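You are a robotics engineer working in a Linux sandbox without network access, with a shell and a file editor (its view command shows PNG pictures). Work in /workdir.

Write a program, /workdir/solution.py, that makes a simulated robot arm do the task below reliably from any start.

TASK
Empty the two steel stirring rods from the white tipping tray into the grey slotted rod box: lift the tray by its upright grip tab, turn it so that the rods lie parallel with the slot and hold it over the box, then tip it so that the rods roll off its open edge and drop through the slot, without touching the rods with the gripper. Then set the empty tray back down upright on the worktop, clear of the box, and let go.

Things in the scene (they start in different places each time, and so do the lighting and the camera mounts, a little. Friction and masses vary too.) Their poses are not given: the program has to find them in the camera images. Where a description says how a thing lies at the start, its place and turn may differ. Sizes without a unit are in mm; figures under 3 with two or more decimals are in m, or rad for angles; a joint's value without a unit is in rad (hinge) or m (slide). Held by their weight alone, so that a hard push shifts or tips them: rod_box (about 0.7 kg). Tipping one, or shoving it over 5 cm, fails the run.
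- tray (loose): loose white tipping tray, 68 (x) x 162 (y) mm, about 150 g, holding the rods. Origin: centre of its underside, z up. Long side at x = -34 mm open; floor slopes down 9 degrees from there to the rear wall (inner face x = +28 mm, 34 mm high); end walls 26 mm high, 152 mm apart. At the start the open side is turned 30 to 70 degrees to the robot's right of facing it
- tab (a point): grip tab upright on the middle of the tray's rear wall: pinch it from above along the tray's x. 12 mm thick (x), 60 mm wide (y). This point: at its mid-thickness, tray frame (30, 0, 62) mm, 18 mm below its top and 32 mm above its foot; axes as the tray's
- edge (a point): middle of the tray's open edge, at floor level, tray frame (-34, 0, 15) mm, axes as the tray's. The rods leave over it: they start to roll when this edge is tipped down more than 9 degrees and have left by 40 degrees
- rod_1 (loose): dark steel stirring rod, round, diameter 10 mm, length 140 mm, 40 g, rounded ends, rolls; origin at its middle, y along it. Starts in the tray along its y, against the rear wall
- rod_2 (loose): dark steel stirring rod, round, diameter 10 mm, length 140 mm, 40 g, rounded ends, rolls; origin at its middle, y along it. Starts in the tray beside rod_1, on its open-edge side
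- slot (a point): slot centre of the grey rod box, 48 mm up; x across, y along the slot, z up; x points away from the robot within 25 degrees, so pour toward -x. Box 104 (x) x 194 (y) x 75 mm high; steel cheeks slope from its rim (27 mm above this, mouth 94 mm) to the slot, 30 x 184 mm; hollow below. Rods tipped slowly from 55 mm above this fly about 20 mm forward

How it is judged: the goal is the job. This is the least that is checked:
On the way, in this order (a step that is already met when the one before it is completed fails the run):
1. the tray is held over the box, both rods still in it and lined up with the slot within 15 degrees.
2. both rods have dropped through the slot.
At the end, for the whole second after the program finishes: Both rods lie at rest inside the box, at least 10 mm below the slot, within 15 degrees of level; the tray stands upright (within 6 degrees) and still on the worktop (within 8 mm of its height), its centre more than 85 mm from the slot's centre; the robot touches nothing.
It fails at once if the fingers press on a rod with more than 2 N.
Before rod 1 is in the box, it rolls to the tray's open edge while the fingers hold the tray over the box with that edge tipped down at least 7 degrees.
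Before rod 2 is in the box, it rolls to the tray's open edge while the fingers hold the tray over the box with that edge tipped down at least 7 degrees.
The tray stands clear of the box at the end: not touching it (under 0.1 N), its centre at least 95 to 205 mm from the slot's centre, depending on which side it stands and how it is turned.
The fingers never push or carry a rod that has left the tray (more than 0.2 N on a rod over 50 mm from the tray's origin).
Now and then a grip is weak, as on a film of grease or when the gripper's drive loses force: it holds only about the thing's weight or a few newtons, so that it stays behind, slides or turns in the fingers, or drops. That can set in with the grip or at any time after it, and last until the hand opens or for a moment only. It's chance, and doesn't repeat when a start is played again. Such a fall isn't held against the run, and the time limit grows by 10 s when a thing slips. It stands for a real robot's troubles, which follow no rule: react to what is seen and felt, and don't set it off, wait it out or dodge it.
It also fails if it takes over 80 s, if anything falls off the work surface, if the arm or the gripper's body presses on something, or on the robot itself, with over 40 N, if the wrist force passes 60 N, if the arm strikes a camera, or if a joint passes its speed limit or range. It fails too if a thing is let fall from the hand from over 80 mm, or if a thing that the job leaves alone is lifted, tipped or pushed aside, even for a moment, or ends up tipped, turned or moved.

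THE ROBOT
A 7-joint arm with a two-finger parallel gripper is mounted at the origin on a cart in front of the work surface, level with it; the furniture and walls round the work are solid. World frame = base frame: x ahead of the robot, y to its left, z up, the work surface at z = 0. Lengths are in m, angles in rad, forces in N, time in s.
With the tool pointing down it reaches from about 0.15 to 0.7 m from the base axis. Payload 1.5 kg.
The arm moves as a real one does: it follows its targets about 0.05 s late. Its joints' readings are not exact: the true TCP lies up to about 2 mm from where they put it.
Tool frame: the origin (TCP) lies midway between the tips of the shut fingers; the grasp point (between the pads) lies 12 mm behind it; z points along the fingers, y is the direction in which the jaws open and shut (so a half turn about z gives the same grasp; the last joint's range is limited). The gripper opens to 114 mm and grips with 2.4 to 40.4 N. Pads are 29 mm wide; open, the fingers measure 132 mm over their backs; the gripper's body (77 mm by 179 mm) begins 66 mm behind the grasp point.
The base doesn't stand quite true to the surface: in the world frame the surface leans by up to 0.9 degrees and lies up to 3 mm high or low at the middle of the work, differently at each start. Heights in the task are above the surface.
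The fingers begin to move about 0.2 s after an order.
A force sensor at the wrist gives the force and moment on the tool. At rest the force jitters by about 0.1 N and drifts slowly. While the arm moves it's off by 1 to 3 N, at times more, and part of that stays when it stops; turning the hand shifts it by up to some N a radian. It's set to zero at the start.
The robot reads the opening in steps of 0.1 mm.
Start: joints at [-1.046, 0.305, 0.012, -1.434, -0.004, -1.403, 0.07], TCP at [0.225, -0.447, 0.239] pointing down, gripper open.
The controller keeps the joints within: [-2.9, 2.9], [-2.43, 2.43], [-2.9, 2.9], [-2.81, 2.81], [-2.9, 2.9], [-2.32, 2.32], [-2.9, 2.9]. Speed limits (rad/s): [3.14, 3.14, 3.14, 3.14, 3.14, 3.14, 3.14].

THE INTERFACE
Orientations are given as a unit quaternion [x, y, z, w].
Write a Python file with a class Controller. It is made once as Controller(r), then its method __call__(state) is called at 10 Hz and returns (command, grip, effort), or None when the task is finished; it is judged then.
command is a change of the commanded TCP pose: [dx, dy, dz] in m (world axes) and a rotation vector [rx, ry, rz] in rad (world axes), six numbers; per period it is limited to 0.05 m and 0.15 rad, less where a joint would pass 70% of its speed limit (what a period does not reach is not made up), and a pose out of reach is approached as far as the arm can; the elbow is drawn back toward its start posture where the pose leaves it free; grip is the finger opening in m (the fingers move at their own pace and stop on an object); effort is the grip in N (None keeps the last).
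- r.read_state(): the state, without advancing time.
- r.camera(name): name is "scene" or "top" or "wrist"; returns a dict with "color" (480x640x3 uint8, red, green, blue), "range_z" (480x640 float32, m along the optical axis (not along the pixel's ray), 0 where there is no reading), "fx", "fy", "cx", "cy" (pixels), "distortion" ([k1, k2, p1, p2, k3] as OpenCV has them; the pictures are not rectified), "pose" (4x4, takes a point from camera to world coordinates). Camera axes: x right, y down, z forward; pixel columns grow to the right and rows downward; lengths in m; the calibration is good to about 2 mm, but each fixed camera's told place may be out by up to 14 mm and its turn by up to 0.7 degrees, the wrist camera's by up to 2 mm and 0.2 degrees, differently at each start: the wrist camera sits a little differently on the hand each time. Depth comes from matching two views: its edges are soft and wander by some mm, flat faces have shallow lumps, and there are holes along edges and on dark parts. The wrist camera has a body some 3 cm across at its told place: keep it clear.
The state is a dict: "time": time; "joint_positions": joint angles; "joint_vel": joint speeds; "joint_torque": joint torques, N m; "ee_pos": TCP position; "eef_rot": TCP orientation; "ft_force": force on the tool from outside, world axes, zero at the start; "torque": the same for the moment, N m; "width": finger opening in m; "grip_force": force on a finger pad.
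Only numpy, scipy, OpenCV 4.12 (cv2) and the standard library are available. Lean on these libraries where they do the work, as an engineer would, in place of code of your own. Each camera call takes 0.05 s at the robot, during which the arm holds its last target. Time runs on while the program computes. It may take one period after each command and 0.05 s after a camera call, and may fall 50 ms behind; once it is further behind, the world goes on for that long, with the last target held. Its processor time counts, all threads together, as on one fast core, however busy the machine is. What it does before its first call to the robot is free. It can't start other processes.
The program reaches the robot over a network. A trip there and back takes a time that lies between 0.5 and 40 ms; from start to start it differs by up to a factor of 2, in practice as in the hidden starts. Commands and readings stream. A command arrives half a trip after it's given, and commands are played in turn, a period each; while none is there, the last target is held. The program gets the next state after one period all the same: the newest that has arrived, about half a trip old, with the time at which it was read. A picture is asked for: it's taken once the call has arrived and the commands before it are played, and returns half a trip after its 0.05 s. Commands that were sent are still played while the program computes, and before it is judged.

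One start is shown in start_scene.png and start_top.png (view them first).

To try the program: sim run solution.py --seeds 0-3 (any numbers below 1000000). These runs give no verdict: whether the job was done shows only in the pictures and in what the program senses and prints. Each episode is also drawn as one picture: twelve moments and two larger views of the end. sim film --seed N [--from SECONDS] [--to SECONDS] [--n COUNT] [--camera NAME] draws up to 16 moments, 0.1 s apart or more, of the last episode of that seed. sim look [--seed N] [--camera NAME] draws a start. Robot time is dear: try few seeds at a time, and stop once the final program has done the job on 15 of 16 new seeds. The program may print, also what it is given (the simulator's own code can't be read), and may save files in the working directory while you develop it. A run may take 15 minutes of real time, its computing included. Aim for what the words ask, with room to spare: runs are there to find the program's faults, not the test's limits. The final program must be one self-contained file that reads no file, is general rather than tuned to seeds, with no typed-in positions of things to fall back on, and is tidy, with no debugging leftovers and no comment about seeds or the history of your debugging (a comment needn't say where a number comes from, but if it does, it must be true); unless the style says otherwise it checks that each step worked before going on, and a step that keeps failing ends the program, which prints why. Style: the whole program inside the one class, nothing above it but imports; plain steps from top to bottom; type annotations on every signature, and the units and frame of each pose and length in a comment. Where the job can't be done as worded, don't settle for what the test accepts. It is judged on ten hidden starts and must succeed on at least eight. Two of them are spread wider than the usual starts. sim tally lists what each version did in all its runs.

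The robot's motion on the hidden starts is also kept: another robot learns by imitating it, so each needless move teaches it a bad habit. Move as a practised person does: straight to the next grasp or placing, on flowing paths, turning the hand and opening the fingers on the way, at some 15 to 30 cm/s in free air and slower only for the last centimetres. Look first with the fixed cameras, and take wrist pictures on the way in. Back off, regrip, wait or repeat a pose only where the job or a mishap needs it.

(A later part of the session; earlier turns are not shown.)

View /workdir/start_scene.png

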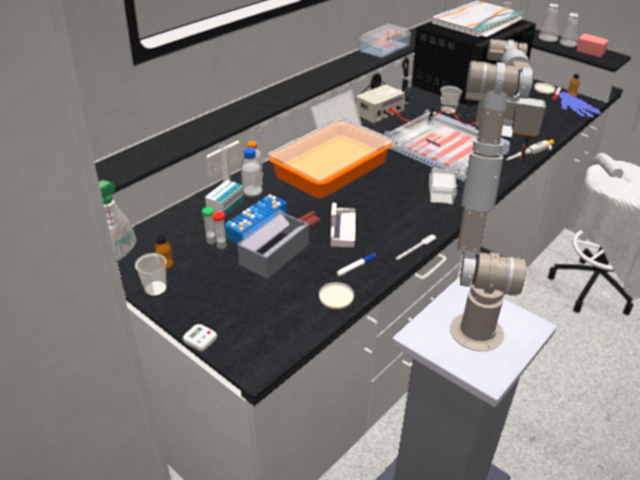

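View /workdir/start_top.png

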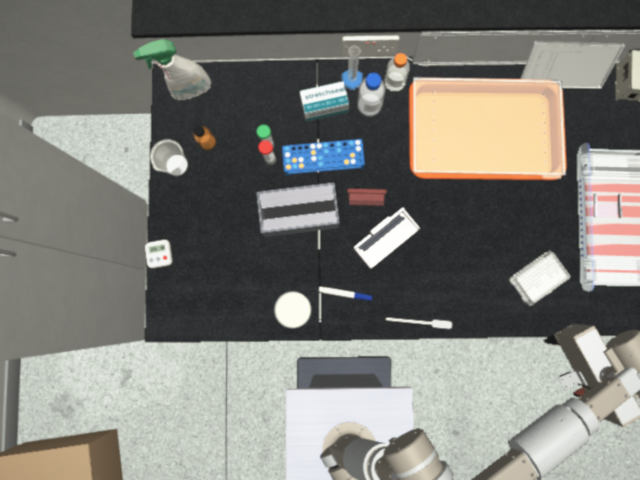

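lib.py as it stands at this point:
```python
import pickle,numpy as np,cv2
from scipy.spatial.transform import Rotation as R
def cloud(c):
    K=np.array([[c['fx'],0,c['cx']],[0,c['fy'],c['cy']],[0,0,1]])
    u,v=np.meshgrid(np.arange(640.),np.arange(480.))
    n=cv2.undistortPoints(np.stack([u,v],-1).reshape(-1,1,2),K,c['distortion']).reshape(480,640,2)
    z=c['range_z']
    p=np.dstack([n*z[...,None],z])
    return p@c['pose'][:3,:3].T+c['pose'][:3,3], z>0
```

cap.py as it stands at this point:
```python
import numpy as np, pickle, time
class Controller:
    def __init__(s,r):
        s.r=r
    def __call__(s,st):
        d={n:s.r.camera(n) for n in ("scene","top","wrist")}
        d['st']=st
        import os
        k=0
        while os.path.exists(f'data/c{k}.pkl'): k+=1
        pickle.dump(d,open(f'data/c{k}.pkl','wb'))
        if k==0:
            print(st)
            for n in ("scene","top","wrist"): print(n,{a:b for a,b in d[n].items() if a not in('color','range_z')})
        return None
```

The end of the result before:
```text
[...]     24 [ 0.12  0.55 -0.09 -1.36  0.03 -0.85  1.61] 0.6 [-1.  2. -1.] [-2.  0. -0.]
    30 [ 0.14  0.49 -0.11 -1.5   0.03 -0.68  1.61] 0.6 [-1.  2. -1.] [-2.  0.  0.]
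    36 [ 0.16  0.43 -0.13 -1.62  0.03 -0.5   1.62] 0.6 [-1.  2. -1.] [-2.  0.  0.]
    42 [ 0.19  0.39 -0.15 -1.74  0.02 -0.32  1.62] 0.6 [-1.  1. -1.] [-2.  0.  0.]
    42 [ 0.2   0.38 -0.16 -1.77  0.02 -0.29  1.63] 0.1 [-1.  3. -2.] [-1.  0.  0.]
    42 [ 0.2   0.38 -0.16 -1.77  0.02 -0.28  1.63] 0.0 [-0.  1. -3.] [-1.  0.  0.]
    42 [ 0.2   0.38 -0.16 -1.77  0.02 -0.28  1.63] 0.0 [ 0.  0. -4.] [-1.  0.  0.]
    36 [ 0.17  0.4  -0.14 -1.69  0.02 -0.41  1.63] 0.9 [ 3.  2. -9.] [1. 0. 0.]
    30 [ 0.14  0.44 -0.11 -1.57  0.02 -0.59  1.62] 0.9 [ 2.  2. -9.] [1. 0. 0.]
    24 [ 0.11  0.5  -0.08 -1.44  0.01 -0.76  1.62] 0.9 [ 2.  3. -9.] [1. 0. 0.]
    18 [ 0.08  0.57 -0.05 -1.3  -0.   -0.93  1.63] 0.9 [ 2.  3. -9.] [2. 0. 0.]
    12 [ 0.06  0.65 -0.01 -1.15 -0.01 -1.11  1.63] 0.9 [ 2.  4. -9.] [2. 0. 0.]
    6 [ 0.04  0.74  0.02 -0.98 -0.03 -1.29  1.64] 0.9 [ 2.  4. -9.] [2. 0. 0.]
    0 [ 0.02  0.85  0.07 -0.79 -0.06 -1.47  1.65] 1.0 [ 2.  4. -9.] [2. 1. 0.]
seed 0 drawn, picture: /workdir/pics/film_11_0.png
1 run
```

```bash
cd /workdir; cat > solution.py <<'E'
from typing import Any, Callable, Generator, Optional, Sequence

import cv2
import numpy as np
from numpy.linalg import inv, norm
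from scipy import ndimage
from scipy.spatial.transform import Rotation, Slerp


class Controller:
    """Pours two rods from a tipping tray into a slotted box and puts the tray back.

    Lengths are in m, angles in rad, forces in N and times in s. A pose is a 4x4 matrix, in the
    world frame unless its comment names another. Tray frame: origin under its centre, x toward
    the rear wall, z up. Edge frame: the same axes at the middle of the open edge. Box frame:
    origin on the worktop under the slot's centre, x across the slot, z up.
    """

    Order = tuple[np.ndarray, float, float]  # TCP step (m, rad, world axes), opening (m), grip (N)
    Steps = Generator[Order, None, None]
    Layers = tuple[np.ndarray, np.ndarray, np.ndarray]

    class Mishap(Exception):
        """A step went wrong and may be tried again."""

    class Failure(Exception):
        """The job cannot go on."""

    PERIOD = 0.1  # s
    TRIES = 5

    # Poses in the tray frame (m): the open edge, and the TCP when the jaws pinch the tab.
    EDGE = np.array([[1, 0, 0, -0.034], [0, 1, 0, 0], [0, 0, 1, 0.015], [0, 0, 0, 1]])
    GRASP = np.array([[0, -1, 0, 0.030], [-1, 0, 0, 0], [0, 0, -1, 0.043], [0, 0, 0, 1]])
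    POUR_AT = np.array([0.016, 0.0, 0.100])  # m, box frame: the open edge while pouring
    HOVER = 0.10  # m, along the tray's z: how far before the grasp the wrist camera looks
    HEADROOM = 0.030  # m, between the carried tray and what it passes over
    CLEAR_OF_BOX = 0.210  # m, tray centre to slot centre: clear however the two are turned

    OPEN = 0.040  # m, finger opening around the tab
    ON_TAB = (0.008, 0.017)  # m, finger openings that mean the tab is between the pads
    GRIP, HARD_GRIP = 25.0, 40.0  # N
    BUMP = 18.0  # N, wrist force that means a collision

    CELL = 0.005  # m, cell of the height map
    MAP_CORNER = np.array([0.20, -0.55])  # m, world x and y of the map's first cell
    MAP_SHAPE = (130, 220)  # cells along world x and y

    def __init__(self, r: Any) -> None:
        self.r = r
        self.state: dict = {}
        self.target = np.eye(4)  # TCP pose last commanded
        self.stride = np.zeros(6)  # the step that led to it (m, rad, world axes)
        self.opening, self.effort = self.OPEN, self.GRIP  # m, N

        self.rays: dict[str, np.ndarray] = {}  # per camera: pixel rays at unit depth, camera frame
        self.mount = np.eye(4)  # wrist camera pose, tool frame
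        self.eye = np.eye(4)  # camera pose of the latest picture
        self.points = np.zeros((0, 3))  # m, world: the latest picture's points
        self.white = np.zeros(0)  # their darkest colour channel, 0 to 1

        self.table = np.zeros(3)  # worktop plane: world z = a x + b y + c (m)
        self.heights = np.zeros(self.MAP_SHAPE)  # m above the worktop
        self.tray = np.eye(4)  # tray pose last seen
        self.box = np.eye(4)  # box pose
        self.home: Optional[np.ndarray] = None  # tray pose to return it to
        self.held: Optional[np.ndarray] = None  # TCP pose in the tray frame, while holding
        self.secure = False  # the tray sits in the fingers well enough to pour
        self.loaded = True  # rods were last seen in the tray
        self.poured = False

        # Surfaces as rectangles (m), in the tray frame and in the box frame.
        self.tray_faces = np.concatenate([
            [[(-0.003, 0, 0.0101), (0.031, 0, -0.0049), (0, 0.076, 0)]],  # floor
            [[(-0.034, 0, 0.0075), (0, 0, 0.0075), (0, 0.076, 0)]],  # front
            self._block((0.028, -0.081, 0.0), (0.034, 0.081, 0.034)),  # rear wall
            self._block((-0.034, 0.076, 0.0), (0.028, 0.081, 0.026)),  # end walls
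            self._block((-0.034, -0.081, 0.0), (0.028, -0.076, 0.026)),
            self._block((0.024, -0.030, 0.030), (0.036, 0.030, 0.080))])  # tab
        self.box_faces = np.concatenate([
            [[(0.031, 0, 0.0615), (0.016, 0, 0.0135), (0, 0.092, 0)]],  # cheeks
            [[(-0.031, 0, 0.0615), (0.016, 0, -0.0135), (0, 0.092, 0)]],
            self._block((0.047, -0.097, 0.0), (0.052, 0.097, 0.075)),  # walls
            self._block((-0.052, -0.097, 0.0), (-0.047, 0.097, 0.075)),
            self._block((-0.047, 0.092, 0.0), (0.047, 0.097, 0.075)),
            self._block((-0.047, -0.097, 0.0), (0.047, -0.092, 0.075))])
        self.script = self._job()

    def __call__(self, state: dict) -> Optional[Order]:
        self.state = state
        try:
            return next(self.script, None)
        except self.Failure as failure:
            print(f"Stopped: {failure}.")
            return None

    # ------------------------------------------------------------------ the job

    def _job(self) -> Steps:
        """Pick up, pour, set down and check; after a mishap, go on from what is then seen."""
        self.target = self._tcp()
        self.mount = inv(self.target) @ self.r.camera("wrist")["pose"]
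        self._survey()
        for _ in range(self.TRIES):
            try:
                if self.held is None:
                    yield from self._pick_up()
                if self.loaded and self.secure:
                    yield from self._pour()
                yield from self._set_down()
                trouble = "the tray keeps slipping" if self.loaded else "the tray does not stand well"
            except self.Mishap as mishap:
                trouble = str(mishap)
                print(f"Mishap: {trouble}.")
                yield from self._recover()
            if self.held is None:
                self._find_tray()
                if not self.loaded and self._tray_stands_clear():
                    break
        else:
            raise self.Failure(f"out of tries, {trouble}")
        if not self.poured:
            raise self.Failure("the tray is back, but the rods were not seen to go into the box")
        print("Done: the rods are poured and the tray is back on the worktop.")

    def _pick_up(self) -> Steps:
        """Swing in over the tab, correct by the wrist camera, pinch it and start the lift."""
        if self._tilt(self.tray) > np.radians(55):
            raise self.Failure("the tray has fallen over and its tab cannot be pinched")
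        self.opening = self.OPEN
        hover = self._hover(self.HOVER)
        if norm(hover[:3, 3] - self.target[:3, 3]) > 0.03:
            yield from self._glide([self._hover(self.HOVER + 0.05)[:3, 3]], hover, end_speed=0.12)
        rough = self.tray
        self._find_tray()
        if self.home is None:
            self._anchor(rough)
        yield from self._glide([self._hover(0.05)[:3, 3]], self._hover(0.0), turn=(0.0, 0.03))
        yield from self._pinch()

        # Lift clear, levelling a tray that lay askew, and see whether it came along.
        lifted = self._level(self.tray) @ self.held
        lifted[:3, 3] = self.target[:3, 3] + (0, 0, 0.025 + 0.04 * np.sin(self._tilt(self.tray)))
        yield from self._glide([], lifted, end_speed=0.12, turn=(0.015, 0.0))
        self._look("wrist")
        self.secure = self._measure_slip() < 0.005 and self._grip_is_firm()
        if not self.secure:
            print("Mishap: the grip is weak, setting the tray down to grip it again.")

    def _pinch(self) -> Steps:
        """Shut the fingers on the tab, once more if the grip feels weak."""
        for _ in range(3):
            self.opening = 0.0
            yield from self._wait(self._grip_is_firm, 0.9)
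            if self._grip_is_firm():
                self.held = inv(self.tray) @ self._tcp()
                return
            if not self._on_tab():
                raise self.Mishap("the fingers missed the tab")
            yield from self._let_go()
        raise self.Mishap("the fingers do not grip")

    def _pour(self) -> Steps:
        """Carry the tray over the box, line it up by the wrist camera and tip it until empty."""
        arrival = self._pour_pose(0.0, 0.0)
        arrival[2, 3] = self._carry_height(arrival)
        yield from self._carry(arrival, speed=0.25, end_speed=0.0)

        self._look("wrist")
        self._refine_box()
        self._measure_slip()
        if self._gap(self.held, self.GRASP) > 0.025:
            self.secure = False
            raise self.Mishap("the tray has slid too far in the fingers to pour")

        # Stay above anything tall that stands just behind the box.
        rolling = self._pour_pose(np.radians(9), 0.0)
        extra = max(0.0, self._ground([rolling]) + 0.022 - rolling[2, 3])  # m, up
        start = 0.0
        for end in np.radians([28, 42]):
            yield from self._tip(start, end, extra)
            self._look("wrist")
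            self._measure_slip()
            self.loaded = self._rods_in_tray()
            if not self.loaded:
                self.poured = not self._rod_on_box()
                return
            start = end
        raise self.Mishap("the rods do not roll out")

    def _tip(self, start: float, end: float, extra: float) -> Steps:
        """Tip slowly about the open edge between two angles (rad), extra (m) above POUR_AT.

        What is left of the way to the pouring place is made up before the rods begin to roll.
        """
        offset = inv(self._pour_pose(start, extra)) @ self._edge()  # pose, edge frame
        turn = Rotation.from_matrix(offset[:3, :3]).as_rotvec()
        count = int(np.ceil((end - start) / np.radians(1.5))) + 1
        pace = np.r_[0.5, np.ones(count - 2), 0.5]
        for step, share in enumerate(np.cumsum(pace) / pace.sum(), 1):
            left = 1 - self._ease(step / 7)
            edge = self._pour_pose(start + share * (end - start), extra)
            edge = edge @ self._pose(offset[:3, 3] * left, turn * left)
            yield from self._move(edge @ inv(self.EDGE) @ self.held)

    def _set_down(self) -> Steps:
        """Bring the tray back to its place, lower it until it bears, let go and withdraw."""
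        goal = self.home @ self.EDGE  # edge pose
        if norm(self._edge()[:3, 3] - goal[:3, 3]) > 0.06:
            yield from self._carry(self._raised(goal, 0.035), speed=0.28, end_speed=0.10)
            self._look("wrist")
            self._measure_slip()
        yield from self._glide([], self._raised(goal, 0.002), end_speed=0.02)

        unloaded = min(self.state["ft_force"][2], 0.0)  # N, world z
        for _ in range(8):
            if self.state["ft_force"][2] > unloaded + 3.5:
                break
            yield self._order(self._raised(self.target, -0.0015), track=False)
        self.tray = self._tcp() @ inv(self.held)
        if self._height(self.tray[:3, 3]) > 0.015:
            raise self.Mishap("the tray did not reach the worktop")
        yield from self._let_go()
        yield from self._glide([], self._hover(self.HOVER), guarded=False)

    def _let_go(self) -> Steps:
        """Open the fingers and check that they have left the tab."""
        self.held, self.opening = None, self.OPEN
        yield from self._wait(lambda: self.state["width"] > 0.022, 2.0)
        if self.state["width"] <= 0.022:
            raise self.Failure("the fingers do not open")

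    def _recover(self) -> Steps:
        """Brake and rise: a little with the tray still in hand, otherwise to look for it."""
        where = self._tcp()
        if self._bumped():
            yield self._order(where, track=False)
        else:
            for _ in range(2):
                step = self._pose(self.stride[:3] / 2, self.stride[3:] / 2)
                step[:3, 3] += self.target[:3, 3]
                step[:3, :3] = step[:3, :3] @ self.target[:3, :3]
                yield self._order(step)
        self.stride = np.zeros(6)

        if self.held is not None and self._on_tab():
            yield from self._glide([], self._raised(self.target, 0.02), guarded=False)
            self._look("wrist")
            try:
                self._measure_slip()
                return
            except self.Mishap:
                if self._on_tab():
                    raise self.Failure("something is in the fingers, but the tray is not seen there")
        if self.held is not None:
            self.tray = where @ inv(self.held)
        yield from self._let_go()
        view = self._level(self.tray) @ self.GRASP
        view[2, 3] = max(where[2, 3], 0.12) + 0.09
        yield from self._glide([self._raised(self.target, 0.05)[:3, 3]], view, guarded=False)

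    # ------------------------------------------------------------------ places

    def _hover(self, back: float) -> np.ndarray:
        """TCP pose of the grasp, drawn back (m) along the tray's z."""
        return self.tray @ self._raised(self.GRASP, back)

    def _pour_pose(self, tip: float, extra: float) -> np.ndarray:
        """Edge pose over the slot, tipped down by tip (rad) and raised by extra (m)."""
        return self.box @ self._pose(self.POUR_AT + (0, 0, extra), (0, -tip, 0))

    def _carry_height(self, goal: np.ndarray) -> float:
        """World z (m) of the edge that clears everything on the way to the edge pose goal."""
        start = self._edge()
        turning = Slerp([0, 1], Rotation.from_matrix([start[:3, :3], goal[:3, :3]]))
        way = [self._pose(start[:3, 3] + share * (goal - start)[:3, 3], turning(share).as_rotvec())
               for share in np.linspace(0, 1, 15)]
        return self._ground(way) + self.HEADROOM + self.EDGE[2, 3]

    def _ground(self, edges: Sequence[np.ndarray]) -> float:
        """World z (m) of the highest thing under the tray at these edge poses."""
        outline = np.mgrid[-0.01:0.08:10j, -0.09:0.09:19j, 0:0:1j].reshape(3, -1).T  # m, edge frame
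        under = np.vstack([outline @ edge[:3, :3].T + edge[:3, 3] for edge in edges])
        cells = np.clip(self._cells(under), 0, np.array(self.MAP_SHAPE) - 1)
        worktop = under[:, 2] - self._height(under)
        return float(np.max(worktop + self.heights[tuple(cells.T)]))

    def _tray_stands_clear(self) -> bool:
        """Whether the tray was seen flat on the worktop, away from the box."""
        return bool(self._tilt(self.tray) < np.radians(4)
                    and abs(self._height(self.tray[:3, 3])) < 0.005
                    and norm((self.tray - self.box)[:2, 3]) > self.CLEAR_OF_BOX)

    # ------------------------------------------------------------------ motion

    def _carry(self, goal: np.ndarray, speed: float, end_speed: float) -> Steps:
        """Take the tray up, across and down to the edge pose goal (speeds in m/s)."""
        start, height = self._edge(), self._carry_height(goal)
        rise, sink = (max(0.0, height - pose[2, 3]) for pose in (start, goal))  # m
        vias = [self._raised(pose, up)[:3, 3] for pose, up in ((start, rise), (goal, sink)) if up > 0.005]
        yield from self._glide(vias, goal, speed, end_speed, turn=(rise / 2, sink / 3))

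    def _glide(self, vias: Sequence[np.ndarray], goal: np.ndarray, speed: float = 0.30,
               end_speed: float = 0.0, turn: tuple[float, float] = (0.0, 0.0),
               guarded: bool = True) -> Steps:
        """Move past the via points (m, world) to the pose goal on a path with rounded corners.

        The path is the open edge's while the tray is held, the TCP's otherwise. Speeds are in
        m/s; turn gives the lengths (m) at its start and its end on which the hand does not turn.
        """
        holding = self.held is not None
        start = self._edge() if holding else self.target
        to_tcp = inv(start) @ self.target
        accel = 0.6 if holding and self.loaded else 0.9  # m/s^2; the rods roll out at 1.5

        corners = np.array([start[:3, 3], *vias, goal[:3, 3]])
        pieces, u = [corners[:1]], np.linspace(0, 1, 40)[:, None]
        for a, b, c in zip(corners, corners[1:], corners[2:]):
            enter, leave = (b + (p - b) * min(0.95 if len(vias) == 1 else 0.5,
                                              (0.07 if holding else 0.15) / (norm(p - b) + 1e-6))
                            for p in (a, c))
            pieces.append((1 - u) ** 2 * enter + 2 * u * (1 - u) * b + u ** 2 * leave)
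        path = np.vstack(pieces + [corners[-1:]])
        run = np.r_[0, np.cumsum(norm(np.diff(path, axis=0), axis=1) + 1e-7)]
        s, ds = np.linspace(0, run[-1], 100, retstep=True)  # m along the path
        path = np.column_stack([np.interp(s, run, axis) for axis in path.T])

        # Speed along the path, limited by its bends, by the hand's turning and by accel.
        rotations = Rotation.from_matrix([start[:3, :3], goal[:3, :3]])
        before, after = np.minimum(turn, 0.35 * s[-1])
        turned = self._ease((s - before) / (s[-1] - before - after))
        twist = np.gradient(turned, ds) * (rotations[0].inv() * rotations[1]).magnitude()  # rad/m
        bend = norm(np.gradient(np.gradient(path, ds, axis=0), ds, axis=0), axis=1)  # 1/m
        limit = np.minimum(speed ** 2, np.minimum(accel / (bend + 1e-6), 1 / (twist + 1e-6) ** 2))
        limit[0] = min(limit[0], (norm(self.stride[:3]) / self.PERIOD) ** 2)
        limit[-1] = min(limit[-1], end_speed ** 2)
        ahead = s[None] - s[:, None]
        v = np.sqrt(np.min(limit + accel * np.where(ahead > 0, 1.2 * ahead, -2 * ahead), axis=1))
        t = np.r_[0, np.cumsum(2 * ds / (v[1:] + v[:-1]))]

        turning = Slerp([0, 1], rotations)
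        for now in np.linspace(0, t[-1], max(1, round(t[-1] / self.PERIOD)) + 1)[1:]:
            position = [np.interp(now, t, axis) for axis in path.T]
            pose = self._pose(position, turning(np.interp(now, t, turned)).as_rotvec())
            yield from self._move(pose @ to_tcp, guarded)

    def _move(self, pose: np.ndarray, guarded: bool = True) -> Steps:
        """One period's move to a TCP pose, watching for a collision and for the tray's loss."""
        yield self._order(pose)
        if guarded and self.held is not None and not self._on_tab():
            raise self.Mishap("the tray slipped out of the fingers")
        if guarded and self._bumped():
            raise self.Mishap("the hand bumped into something")

    def _wait(self, done: Callable[[], bool], seconds: float) -> Steps:
        """Hold still until done, for at most seconds."""
        for _ in range(round(seconds / self.PERIOD)):
            yield self._order(self.target, track=False)
            if done():
                return

    def _order(self, pose: np.ndarray, track: bool = True) -> Order:
        """The command for a TCP pose; track also makes up what the arm is off its last target."""
        step = self._between(self.target, pose)
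        correction = np.zeros(6)
        if track:
            error = self._between(self._tcp(), self.target) - 0.65 * self.stride  # less the arm's lag
            gain = 0.35 / (1 + (norm(self.stride[:3]) / 0.012) ** 2 + (norm(self.stride[3:]) / 0.04) ** 2)
            correction = np.clip(gain * error, -0.01, 0.01)
        self.target, self.stride = pose, step
        return step + correction, self.opening, self.effort

    # ------------------------------------------------------------------ feeling

    def _tcp(self) -> np.ndarray:
        """TCP pose as the joints read it."""
        return self._pose(self.state["ee_pos"], Rotation.from_quat(self.state["eef_rot"]).as_rotvec())

    def _edge(self) -> np.ndarray:
        """Commanded pose of the held tray's open edge."""
        return self.target @ inv(self.held) @ self.EDGE

    def _on_tab(self) -> bool:
        return self.ON_TAB[0] < self.state["width"] < self.ON_TAB[1]

    def _grip_is_firm(self) -> bool:
        return self._on_tab() and self.state["grip_force"] > 0.6 * self.effort

    def _bumped(self) -> bool:
        return bool(norm(self.state["ft_force"]) > self.BUMP)

    # ------------------------------------------------------------------ seeing

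    def _look(self, camera: str) -> None:
        """Take a picture and keep its points near or above the worktop."""
        shot = self.r.camera(camera)
        skip = 3 if camera == "wrist" else 1
        if camera not in self.rays:
            lens = np.array([[shot["fx"], 0, shot["cx"]], [0, shot["fy"], shot["cy"]], [0, 0, 1]])
            pixels = np.dstack(np.meshgrid(np.arange(0.0, 640, skip), np.arange(0.0, 480, skip)))
            flat = cv2.undistortPoints(pixels.reshape(-1, 1, 2), lens, np.asarray(shot["distortion"]))
            self.rays[camera] = np.c_[flat[:, 0], np.ones(len(flat))]
        depth = shot["range_z"][::skip, ::skip].reshape(-1, 1)
        self.eye = np.asarray(shot["pose"])
        points = (self.rays[camera] * depth) @ self.eye[:3, :3].T + self.eye[:3, 3]
        keep = (depth[:, 0] > 0) & (points[:, 2] > -0.04)
        self.points = points[keep]
        self.white = shot["color"][::skip, ::skip].reshape(-1, 3)[keep].min(axis=1) / 255

    def _survey(self) -> None:
        """Map the worktop with the top camera and find the tray and the box roughly."""
        for _ in range(3):
            self._look("top")
            cells = self._cells(self.points)
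            inside = np.all((cells >= 0) & (cells < self.MAP_SHAPE), axis=1)
            self.points, self.white = self.points[inside], self.white[inside]
            self._fit_table()
            height = self._height(self.points)
            cells = np.ravel_multi_index(cells[inside].T, self.MAP_SHAPE)
            count, high, white = (np.bincount(cells, values, np.prod(self.MAP_SHAPE)).reshape(self.MAP_SHAPE)
                                  for values in (None, height, self.white))
            self.heights = high / np.maximum(count, 1)
            maps = np.clip(self.heights, 0, 0.1), white / np.maximum(count, 1), count > 0

            tray, tray_miss = self._match(maps, self._tray_from_above, np.radians(range(-10, 111, 10)))
            box, box_miss = self._match(maps, self._box_from_above, np.radians(range(-40, 41, 10)))
            if tray_miss < 0.022 and box_miss < 0.027:
                things = self.points[(self.white > 0.35) & (height > 0.006)]
                self.tray = self._fit(self.tray_faces, things, tray, 0.015, upright=True)
                self.box = self._fit(self.box_faces, things, box, 0.015, upright=True)
                return
        raise self.Failure("the top camera does not show the tray and the box")

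    def _match(self, maps: Layers, template: Callable[[np.ndarray, np.ndarray], Layers],
               yaws: np.ndarray) -> tuple[np.ndarray, float]:
        """Pose at which a template fits the maps (height, whiteness, seen) best, and its misfit (m)."""
        def slide(image: np.ndarray, kernel: np.ndarray) -> np.ndarray:
            return cv2.filter2D(np.float32(image), -1, np.float32(kernel), borderType=cv2.BORDER_CONSTANT)

        height, white, seen = maps
        worth = 0.03  # m of height that count as much as black against white
        x, y = np.mgrid[-25:26, -25:26] * self.CELL
        misfit = []
        for yaw in yaws:
            h, w, weight = template(x * np.cos(yaw) + y * np.sin(yaw), y * np.cos(yaw) - x * np.sin(yaw))
            squares = (slide(height ** 2 + (worth * white) ** 2, weight)
                       - 2 * slide(height, weight * h) - 2 * worth ** 2 * slide(white, weight * w)
                       + slide(seen, weight * (h ** 2 + (worth * w) ** 2)))
            covered = slide(seen, weight)
            misfit.append(np.where(covered > 0.6 * weight.sum(), squares / np.maximum(covered, 1), 1))
        best, *cell = np.unravel_index(np.argmin(misfit), np.shape(misfit))
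        position = np.r_[self.MAP_CORNER + (np.array(cell) + 0.5) * self.CELL, 0.0]
        position[2] = -self._height(position)
        return self._pose(position, (0, 0, yaws[best])), float(np.sqrt(np.min(misfit)))

    @staticmethod
    def _tray_from_above(x: np.ndarray, y: np.ndarray) -> Layers:
        """Height (m), whiteness and weight at x, y (m, tray frame)."""
        body = (abs(x) < 0.034) & (abs(y) < 0.081)
        walls = body & ((x > 0.028) | (abs(y) > 0.076))
        tab = (abs(x - 0.030) < 0.007) & (abs(y) < 0.030)
        rods = (abs(x - 0.018) < 0.010) & (abs(y) < 0.070)
        return (np.select([tab, walls, body], [0.070, 0.025, 0.015], 0.0),
                np.select([rods, body], [0.5, 0.95], 0.15),
                ((abs(x) < 0.046) & (abs(y) < 0.093)) + 2.0 * tab)

    @staticmethod
    def _box_from_above(x: np.ndarray, y: np.ndarray) -> Layers:
        """Height (m), whiteness and weight at x, y (m, box frame)."""
        body = (abs(x) < 0.052) & (abs(y) < 0.097)
        profile = np.interp(abs(x), [0.013, 0.017, 0.047], [0.010, 0.048, 0.075])
        return (np.where(body, np.where(abs(y) > 0.092, 0.060, profile), 0.0),
                np.where(body & (abs(x) > 0.015), 0.7, 0.15),
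                1.0 * ((abs(x) < 0.064) & (abs(y) < 0.109)))

    def _anchor(self, rough: np.ndarray) -> None:
        """Shift the top camera's findings by its error at the tray, whose pose it gave as rough."""
        error = (self.tray - rough)[:2, 3]  # m, world x and y
        self.box[:2, 3] += error
        self.box[2, 3] -= self._height(self.box[:3, 3])
        self.heights = ndimage.shift(ndimage.median_filter(self.heights, 3), error / self.CELL, order=0)
        cells = np.indices(self.MAP_SHAPE).reshape(2, -1).T
        centres = np.c_[self.MAP_CORNER + (cells + 0.5) * self.CELL, np.zeros(len(cells))]
        own = np.all(np.abs(self._within(self.tray, centres)[:, :2]) < (0.05, 0.09), axis=1)
        self.heights[own.reshape(self.MAP_SHAPE)] = 0.0

        self.home = self.tray.copy()
        away = (self.home - self.box)[:2, 3]
        self.home[:2, 3] += away * max(0.0, (self.CLEAR_OF_BOX + 0.012) / norm(away) - 1)

    def _find_tray(self) -> None:
        """Locate the free tray with the wrist camera, where it is expected or else anywhere near."""
        for _ in range(2):
            self._look("wrist")
            if self.home is None:
                self._fit_table()
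            points = self._tray_points()
            tray = self._fit(self.tray_faces, points, self.tray, 0.03)
            if self._support(tray, points)[1] < 0.85:
                poses = [tray] + [self._fit(self.tray_faces, points, guess, 0.03)
                                  for guess in self._tray_guesses(points)]
                tray = max(poses, key=lambda pose: np.prod(self._support(pose, points)))
            if self._support(tray, points)[1] > 0.6:
                self.tray = tray
                self.loaded = self._rods_in_tray()
                return
        raise self.Failure("the wrist camera does not show the tray with its tab up")

    def _tray_guesses(self, points: np.ndarray) -> list[np.ndarray]:
        """Tray poses laid along the largest patches of these points (m, world) near its last place."""
        points = points[norm(points - self.tray[:3, 3], axis=1) < 0.25]
        if len(points) < 100:
            return []
        voxels = ((points - points.min(axis=0)) / 0.005).astype(int)
        filled = np.zeros(voxels.max(axis=0) + 1, bool)
        filled[tuple(voxels.T)] = True
        labels = ndimage.label(filled, np.ones((3, 3, 3)))[0][tuple(voxels.T)]
        guesses = []
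        for label in np.argsort(np.bincount(labels))[-3:]:
            patch = points[labels == label]
            if len(patch) < 100:
                continue
            length = np.linalg.eigh(np.cov(patch[:, :2].T))[1][:, -1]
            yaw = np.arctan2(-length[0], length[1])
            for flip in (0.0, np.pi):
                for tip in (-0.7, 0.0, 0.7):
                    turn = Rotation.from_euler("yz", [tip, yaw + flip])
                    guesses.append(self._pose(patch.mean(axis=0) - turn.apply([0, 0, 0.02]), turn.as_rotvec()))
        return guesses

    def _measure_slip(self) -> float:
        """Update how the tray sits in the hand from the latest picture; return how far it moved (m)."""
        tcp = self.eye @ inv(self.mount)
        points = self._tray_points()
        tray = self._fit(self.tray_faces, points, tcp @ inv(self.held), 0.03)
        if self._support(tray, points)[1] < 0.6:
            raise self.Mishap("the tray is not seen in the hand")
        held = inv(tray) @ tcp
        slip = self._gap(held, self.held)
        if slip > 0.005:
            self.effort = self.HARD_GRIP
        self.tray, self.held = tray, held
        return slip

    def _refine_box(self) -> None:
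        """Fit the box to the latest wrist picture."""
        height = self._height(self.points)
        points = self.points[(self.white > 0.25) & (height > 0.03) & (height < 0.082)]
        box = self._fit(self.box_faces, points, self.box, 0.03, upright=True)
        on_box = norm(self._offsets(self.box_faces, self._within(box, points)), axis=1) < 0.003
        if on_box.sum() < 500 or self._gap(box, self.box) > 0.05:
            raise self.Mishap("the box is not seen under the tray")
        self.box = box

    def _tray_points(self) -> np.ndarray:
        """Points (m, world) of the latest picture that are white and neither worktop nor box."""
        points = self.points[(self.white > 0.45) & (self._height(self.points) > 0.005)]
        local = self._within(self.box, points)
        on_box = np.all(np.abs(local) < (0.058, 0.103, 0.080), axis=1)
        on_box[on_box] = norm(self._offsets(self.box_faces, local[on_box]), axis=1) < 0.004
        return points[~on_box]

    def _support(self, tray: np.ndarray, points: np.ndarray) -> tuple[int, float]:
        """How many points (m, world) lie on a tray at this pose, and their share of those in its bulk."""
        local = self._within(tray, points)
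        local = local[np.all(np.abs(local - (0, 0, 0.04)) < (0.042, 0.087, 0.046), axis=1)]
        local = local[::len(local) // 1500 + 1], len(local)
        local, total = local
        on_tray = norm(self._offsets(self.tray_faces, local), axis=1) < 0.003
        if total < 300 or np.sum(on_tray & (local[:, 2] > 0.06)) < 10:
            return 0, 0.0
        return int(total * on_tray.mean()), float(on_tray.mean())

    def _rods_in_tray(self) -> bool:
        """Whether the latest picture shows something dark on the tray's floor."""
        local = self._within(self.tray, self.points)
        floor = self.white[np.all(np.abs(local - (-0.002, 0, 0.012)) < (0.028, 0.062, 0.014), axis=1)]
        if len(floor) < 50:
            return self.loaded
        return bool(np.mean(floor < 0.55 * np.percentile(floor, 80)) > 0.06)

    def _rod_on_box(self) -> bool:
        """Whether the latest picture shows a rod caught above the slot."""
        local = self._within(self.box, self.points[self.white < 0.4])
        local = local[np.all(np.abs(local - (0, 0, 0.070)) < (0.045, 0.085, 0.017), axis=1)]
        return bool(np.sum(norm(self._offsets(self.box_faces, local), axis=1) > 0.005) > 150)

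    def _fit_table(self) -> None:
        """Fit the worktop's plane to the latest picture."""
        low = self.points[self.points[:, 2] < 0.04][::5]
        basis = np.c_[low[:, :2], np.ones(len(low))]
        self.table = np.array([0.0, 0.0, np.median(low[:, 2])])
        for gate in (0.02, 0.01, 0.006, 0.004, 0.004):  # m
            flat = np.abs(self._height(low)) < gate
            self.table = np.linalg.lstsq(basis[flat], low[flat, 2], rcond=None)[0]

    def _fit(self, faces: np.ndarray, points: np.ndarray, pose: np.ndarray, reach: float,
             upright: bool = False) -> np.ndarray:
        """Refine a model's pose, off by up to reach (m), against points (m, world) by robust ICP."""
        eye = self._within(pose, self.eye[:3, 3])
        corners = np.abs(faces).sum(axis=1).max(axis=0)
        points = points[np.all(np.abs(self._within(pose, points)) < corners + reach, axis=1)]
        points = points[::len(points) // 1200 + 1]
        faces = faces[np.sum((eye - faces[:, 0]) * np.cross(faces[:, 1], faces[:, 2]), axis=1) > 0]
        free, lever = [0, 1, 2, 5] if upright else [0, 1, 2, 3, 4, 5], 0.05  # m per rad
        for scale in np.geomspace(reach / 2, 0.002, 25):
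            local = self._within(pose, points)
            offsets = self._offsets(faces, local)
            distance = norm(offsets, axis=1) + 1e-9
            normal = offsets / distance[:, None]
            slope = np.c_[normal, np.cross(local, normal) / lever][:, free]
            weighted = slope.T / (1 + (distance / scale) ** 2) ** 2
            step = np.zeros(6)
            step[free] = np.linalg.solve(weighted @ slope + 0.5 * np.eye(len(free)), weighted @ distance)
            pose = pose @ self._pose(step[:3], step[3:] / lever)
        return pose

    # ------------------------------------------------------------------ geometry

    @staticmethod
    def _block(low: Sequence[float], high: Sequence[float]) -> np.ndarray:
        """Top and sides of a block (corners in m): centre and two half sides each, normal outward."""
        centre, (x, y, z) = np.add(high, low) / 2, np.diag(np.subtract(high, low)) / 2
        return np.array([[centre + z, x, y], [centre + x, y, z], [centre - x, z, y],
                         [centre + y, z, x], [centre - y, x, z]])

    @staticmethod
    def _offsets(faces: np.ndarray, points: np.ndarray) -> np.ndarray:
        """Vector (m) to each point from the nearest of the rectangles, all in the model's frame."""
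        sides = faces[:, 1:]
        relative = points[None] - faces[:, :1]
        along = relative @ (sides / np.sum(sides ** 2, axis=2, keepdims=True)).transpose(0, 2, 1)
        offsets = relative - np.clip(along, -1, 1) @ sides
        return offsets[np.einsum("fnk,fnk->fn", offsets, offsets).argmin(axis=0), np.arange(len(points))]

    def _height(self, points: np.ndarray) -> np.ndarray:
        """Height (m) above the worktop of world points."""
        return points[..., 2] - points[..., :2] @ self.table[:2] - self.table[2]

    def _cells(self, points: np.ndarray) -> np.ndarray:
        """Map cells of world points (m)."""
        return np.floor((points[:, :2] - self.MAP_CORNER) / self.CELL).astype(int)

    def _level(self, pose: np.ndarray) -> np.ndarray:
        """The upright pose at the same place whose y axis has the same heading."""
        return self._pose(pose[:3, 3], (0, 0, np.arctan2(-pose[0, 1], pose[1, 1])))

    def _gap(self, a: np.ndarray, b: np.ndarray) -> float:
        """How far two poses in one frame differ (m), a turn counting by its sweep at 50 mm."""
        return float(norm(self._between(a, b) * (1, 1, 1, 0.05, 0.05, 0.05)))

    @staticmethod
    def _between(a: np.ndarray, b: np.ndarray) -> np.ndarray:
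        """Shift (m) and rotation vector (rad) from pose a to pose b, in their common frame."""
        return np.r_[(b - a)[:3, 3], Rotation.from_matrix(b[:3, :3] @ a[:3, :3].T).as_rotvec()]

    @staticmethod
    def _pose(position: Sequence[float], turn: Sequence[float]) -> np.ndarray:
        """Pose from a position (m) and a rotation vector (rad)."""
        pose = np.eye(4)
        pose[:3, :3], pose[:3, 3] = Rotation.from_rotvec(turn).as_matrix(), position
        return pose

    @staticmethod
    def _raised(pose: np.ndarray, by: float) -> np.ndarray:
        """The pose moved by so much (m) along the z of the frame it is given in."""
        raised = pose.copy()
        raised[2, 3] += by
        return raised

    @staticmethod
    def _within(pose: np.ndarray, points: np.ndarray) -> np.ndarray:
        """World points (m) in the frame that has this pose."""
        return (points - pose[:3, 3]) @ pose[:3, :3]

    @staticmethod
    def _tilt(pose: np.ndarray) -> float:
        """Angle (rad) of the pose's z from upright."""
        return float(np.arccos(np.clip(pose[2, 2], -1, 1)))

    @staticmethod
    def _ease(share: Any) -> Any:
        """Smooth step from 0 to 1."""
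        share = np.clip(share, 0, 1)
        return share * share * (3 - 2 * share)
E
python3 - <<'E'
s=open('/workdir/solution.py').read()
s=s.replace("""        local = local[::len(local) // 1500 + 1], len(local)
        local, total = local
""","""        total = len(local)
        local = local[::total // 1500 + 1]
""")
s=s.replace("""        lifted = self._level(self.tray) @ self.held
        lifted[:3, 3] = self.target[:3, 3] + (0, 0, 0.025 + 0.04 * np.sin(self._tilt(self.tray)))
""","""        lifted = self._raised(self._level(self._edge()), 0.025 + 0.08 * np.sin(self._tilt(self.tray)))
""")
s=s.replace("""            yield from self._glide([], self._raised(self.target, 0.02), guarded=False)""","""            yield from self._glide([], self._raised(self._edge(), 0.02), guarded=False)""")
open('/workdir/solution.py','w').write(s)
E
cat >> wrap.txt <<'E'
    def _p(s,T): return '%s %s'%((T[:3,3]*1e3).round(1),Rotation.from_matrix(T[:3,:3]).as_euler('xyz',degrees=True).round(1))
    def _t(s): return '%.1f'%s.state['time']
    def _match(s,*a):
        o=super()._match(*a); print(' match',s._p(o[0]),round(o[1],4)); return o
    def _find_tray(s):
        super()._find_tray(); print(s._t(),'find',s._p(s.tray),np.round(s._support(s.tray,s._tray_points()),2),'loaded',s.loaded,'h %.1f'%(1e3*s._height(s.tray[:3,3])))
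    def _measure_slip(s):
        o=super()._measure_slip(); print(s._t(),'slip %.1f'%(o*1e3),s._p(s.GRASP@inv(s.held)),np.round(s._support(s.tray,s._tray_points()),2),'g %.0f'%s.state['grip_force'],'z %.0f'%(s.tray[2,3]*1e3)); return o
    def _refine_box(s):
        b=s.box; super()._refine_box(); print(s._t(),'box',s._p(s.box),'moved',s._p(inv(b)@s.box))
E
cat > t2.py <<'E'
from lib import *
import time,solution
np.set_printoptions(suppress=True,precision=3,linewidth=220)
exec(open('solution.py').read()+open('wrap.txt').read())
class Rb:
    def camera(s,n): return s.d[n]
    def read_state(s): return {}
for k in range(8):
    r=Rb();r.d=pickle.load(open(f'data/c{k}.pkl','rb'));C=Controller(r);t=time.time();C._survey();print(k,C._p(C.tray),C._p(C.box),round(time.time()-t,2),'tub',np.median(C.heights[110:120,30:50]))
E
python3 t2.py
```

```text
 match [432.5 277.5  10. ] [ 0.  0. 40.] 0.0124
 match [ 612.5 -137.5    5. ] [  0.   0. -20.] 0.0184
0 [433.5 274.6  11. ] [ 0.   0.  38.4] [ 609.5 -137.5    4.9] [  0.    0.  -19.4] 0.23 tub 0.08771699119059266
 match [ 482.5 -327.5    2.1] [ 0.  0. 40.] 0.0128
 match [437.5 282.5  -0.6] [0. 0. 0.] 0.0173
1 [ 480.  -327.3    4.3] [ 0.   0.  37.5] [438.3 281.8  -1.6] [0. 0. 2.] 0.22 tub 0.08842170230450982
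 match [477.5 222.5  13.1] [ 0.  0. 70.] 0.0126
 match [ 492.5 -182.5    9. ] [  0.   0. -20.] 0.02
2 [478.3 222.2  13.2] [ 0.   0.  72.9] [ 493.6 -182.     9.5] [  0.    0.  -23.6] 0.22 tub 0.09034182417147235
 match [ 412.5 -257.5   -3.8] [ 0.  0. 50.] 0.0126
 match [562.5 177.5  -2.6] [ 0.  0. 20.] 0.0176
3 [ 410.8 -258.2   -2.3] [ 0.   0.  50.4] [559.8 179.9  -3. ] [ 0.   0.  20.8] 0.21 tub 0.0872979325386835
 match [522.5 -77.5  -5.2] [ 0.  0. 40.] 0.0128
 match [592.5 207.5  -1.5] [  0.   0. -10.] 0.0185
4 [523.  -76.1  -5.6] [ 0.  0. 37.] [593.5 212.5  -1.8] [  0.    0.  -10.5] 0.22 tub 0.0878418724871092
 match [502.5 262.5  -7.5] [ 0.  0. 20.] 0.0132
 match [ 497.5 -232.5   -7.4] [  0.   0. -20.] 0.0181
5 [499.1 262.7  -7.2] [ 0.   0.  19.1] [ 499.4 -231.2   -8.2] [  0.    0.  -20.8] 0.23 tub 0.08919535399200793
 match [ 502.5 -157.5   -3.6] [ 0.  0. 40.] 0.0135
 match [482.5 187.5  -0.3] [  0.   0. -10.] 0.0197
6 [ 507.9 -158.7   -3.6] [ 0.  0. 42.] [479.6 190.5  -2. ] [  0.    0.  -13.8] 0.22 tub 0.08810624992269897
 match [557.5  92.5   3.9] [ 0.  0. 40.] 0.0118
 match [ 472.5 -142.5    5.7] [  0.   0. -10.] 0.0204
7 [555.7  91.5   5.5] [ 0.   0.  41.4] [ 470.1 -142.1    3.5] [ 0.   0.  -5.6] 0.22 tub 0.08720239481511496
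```

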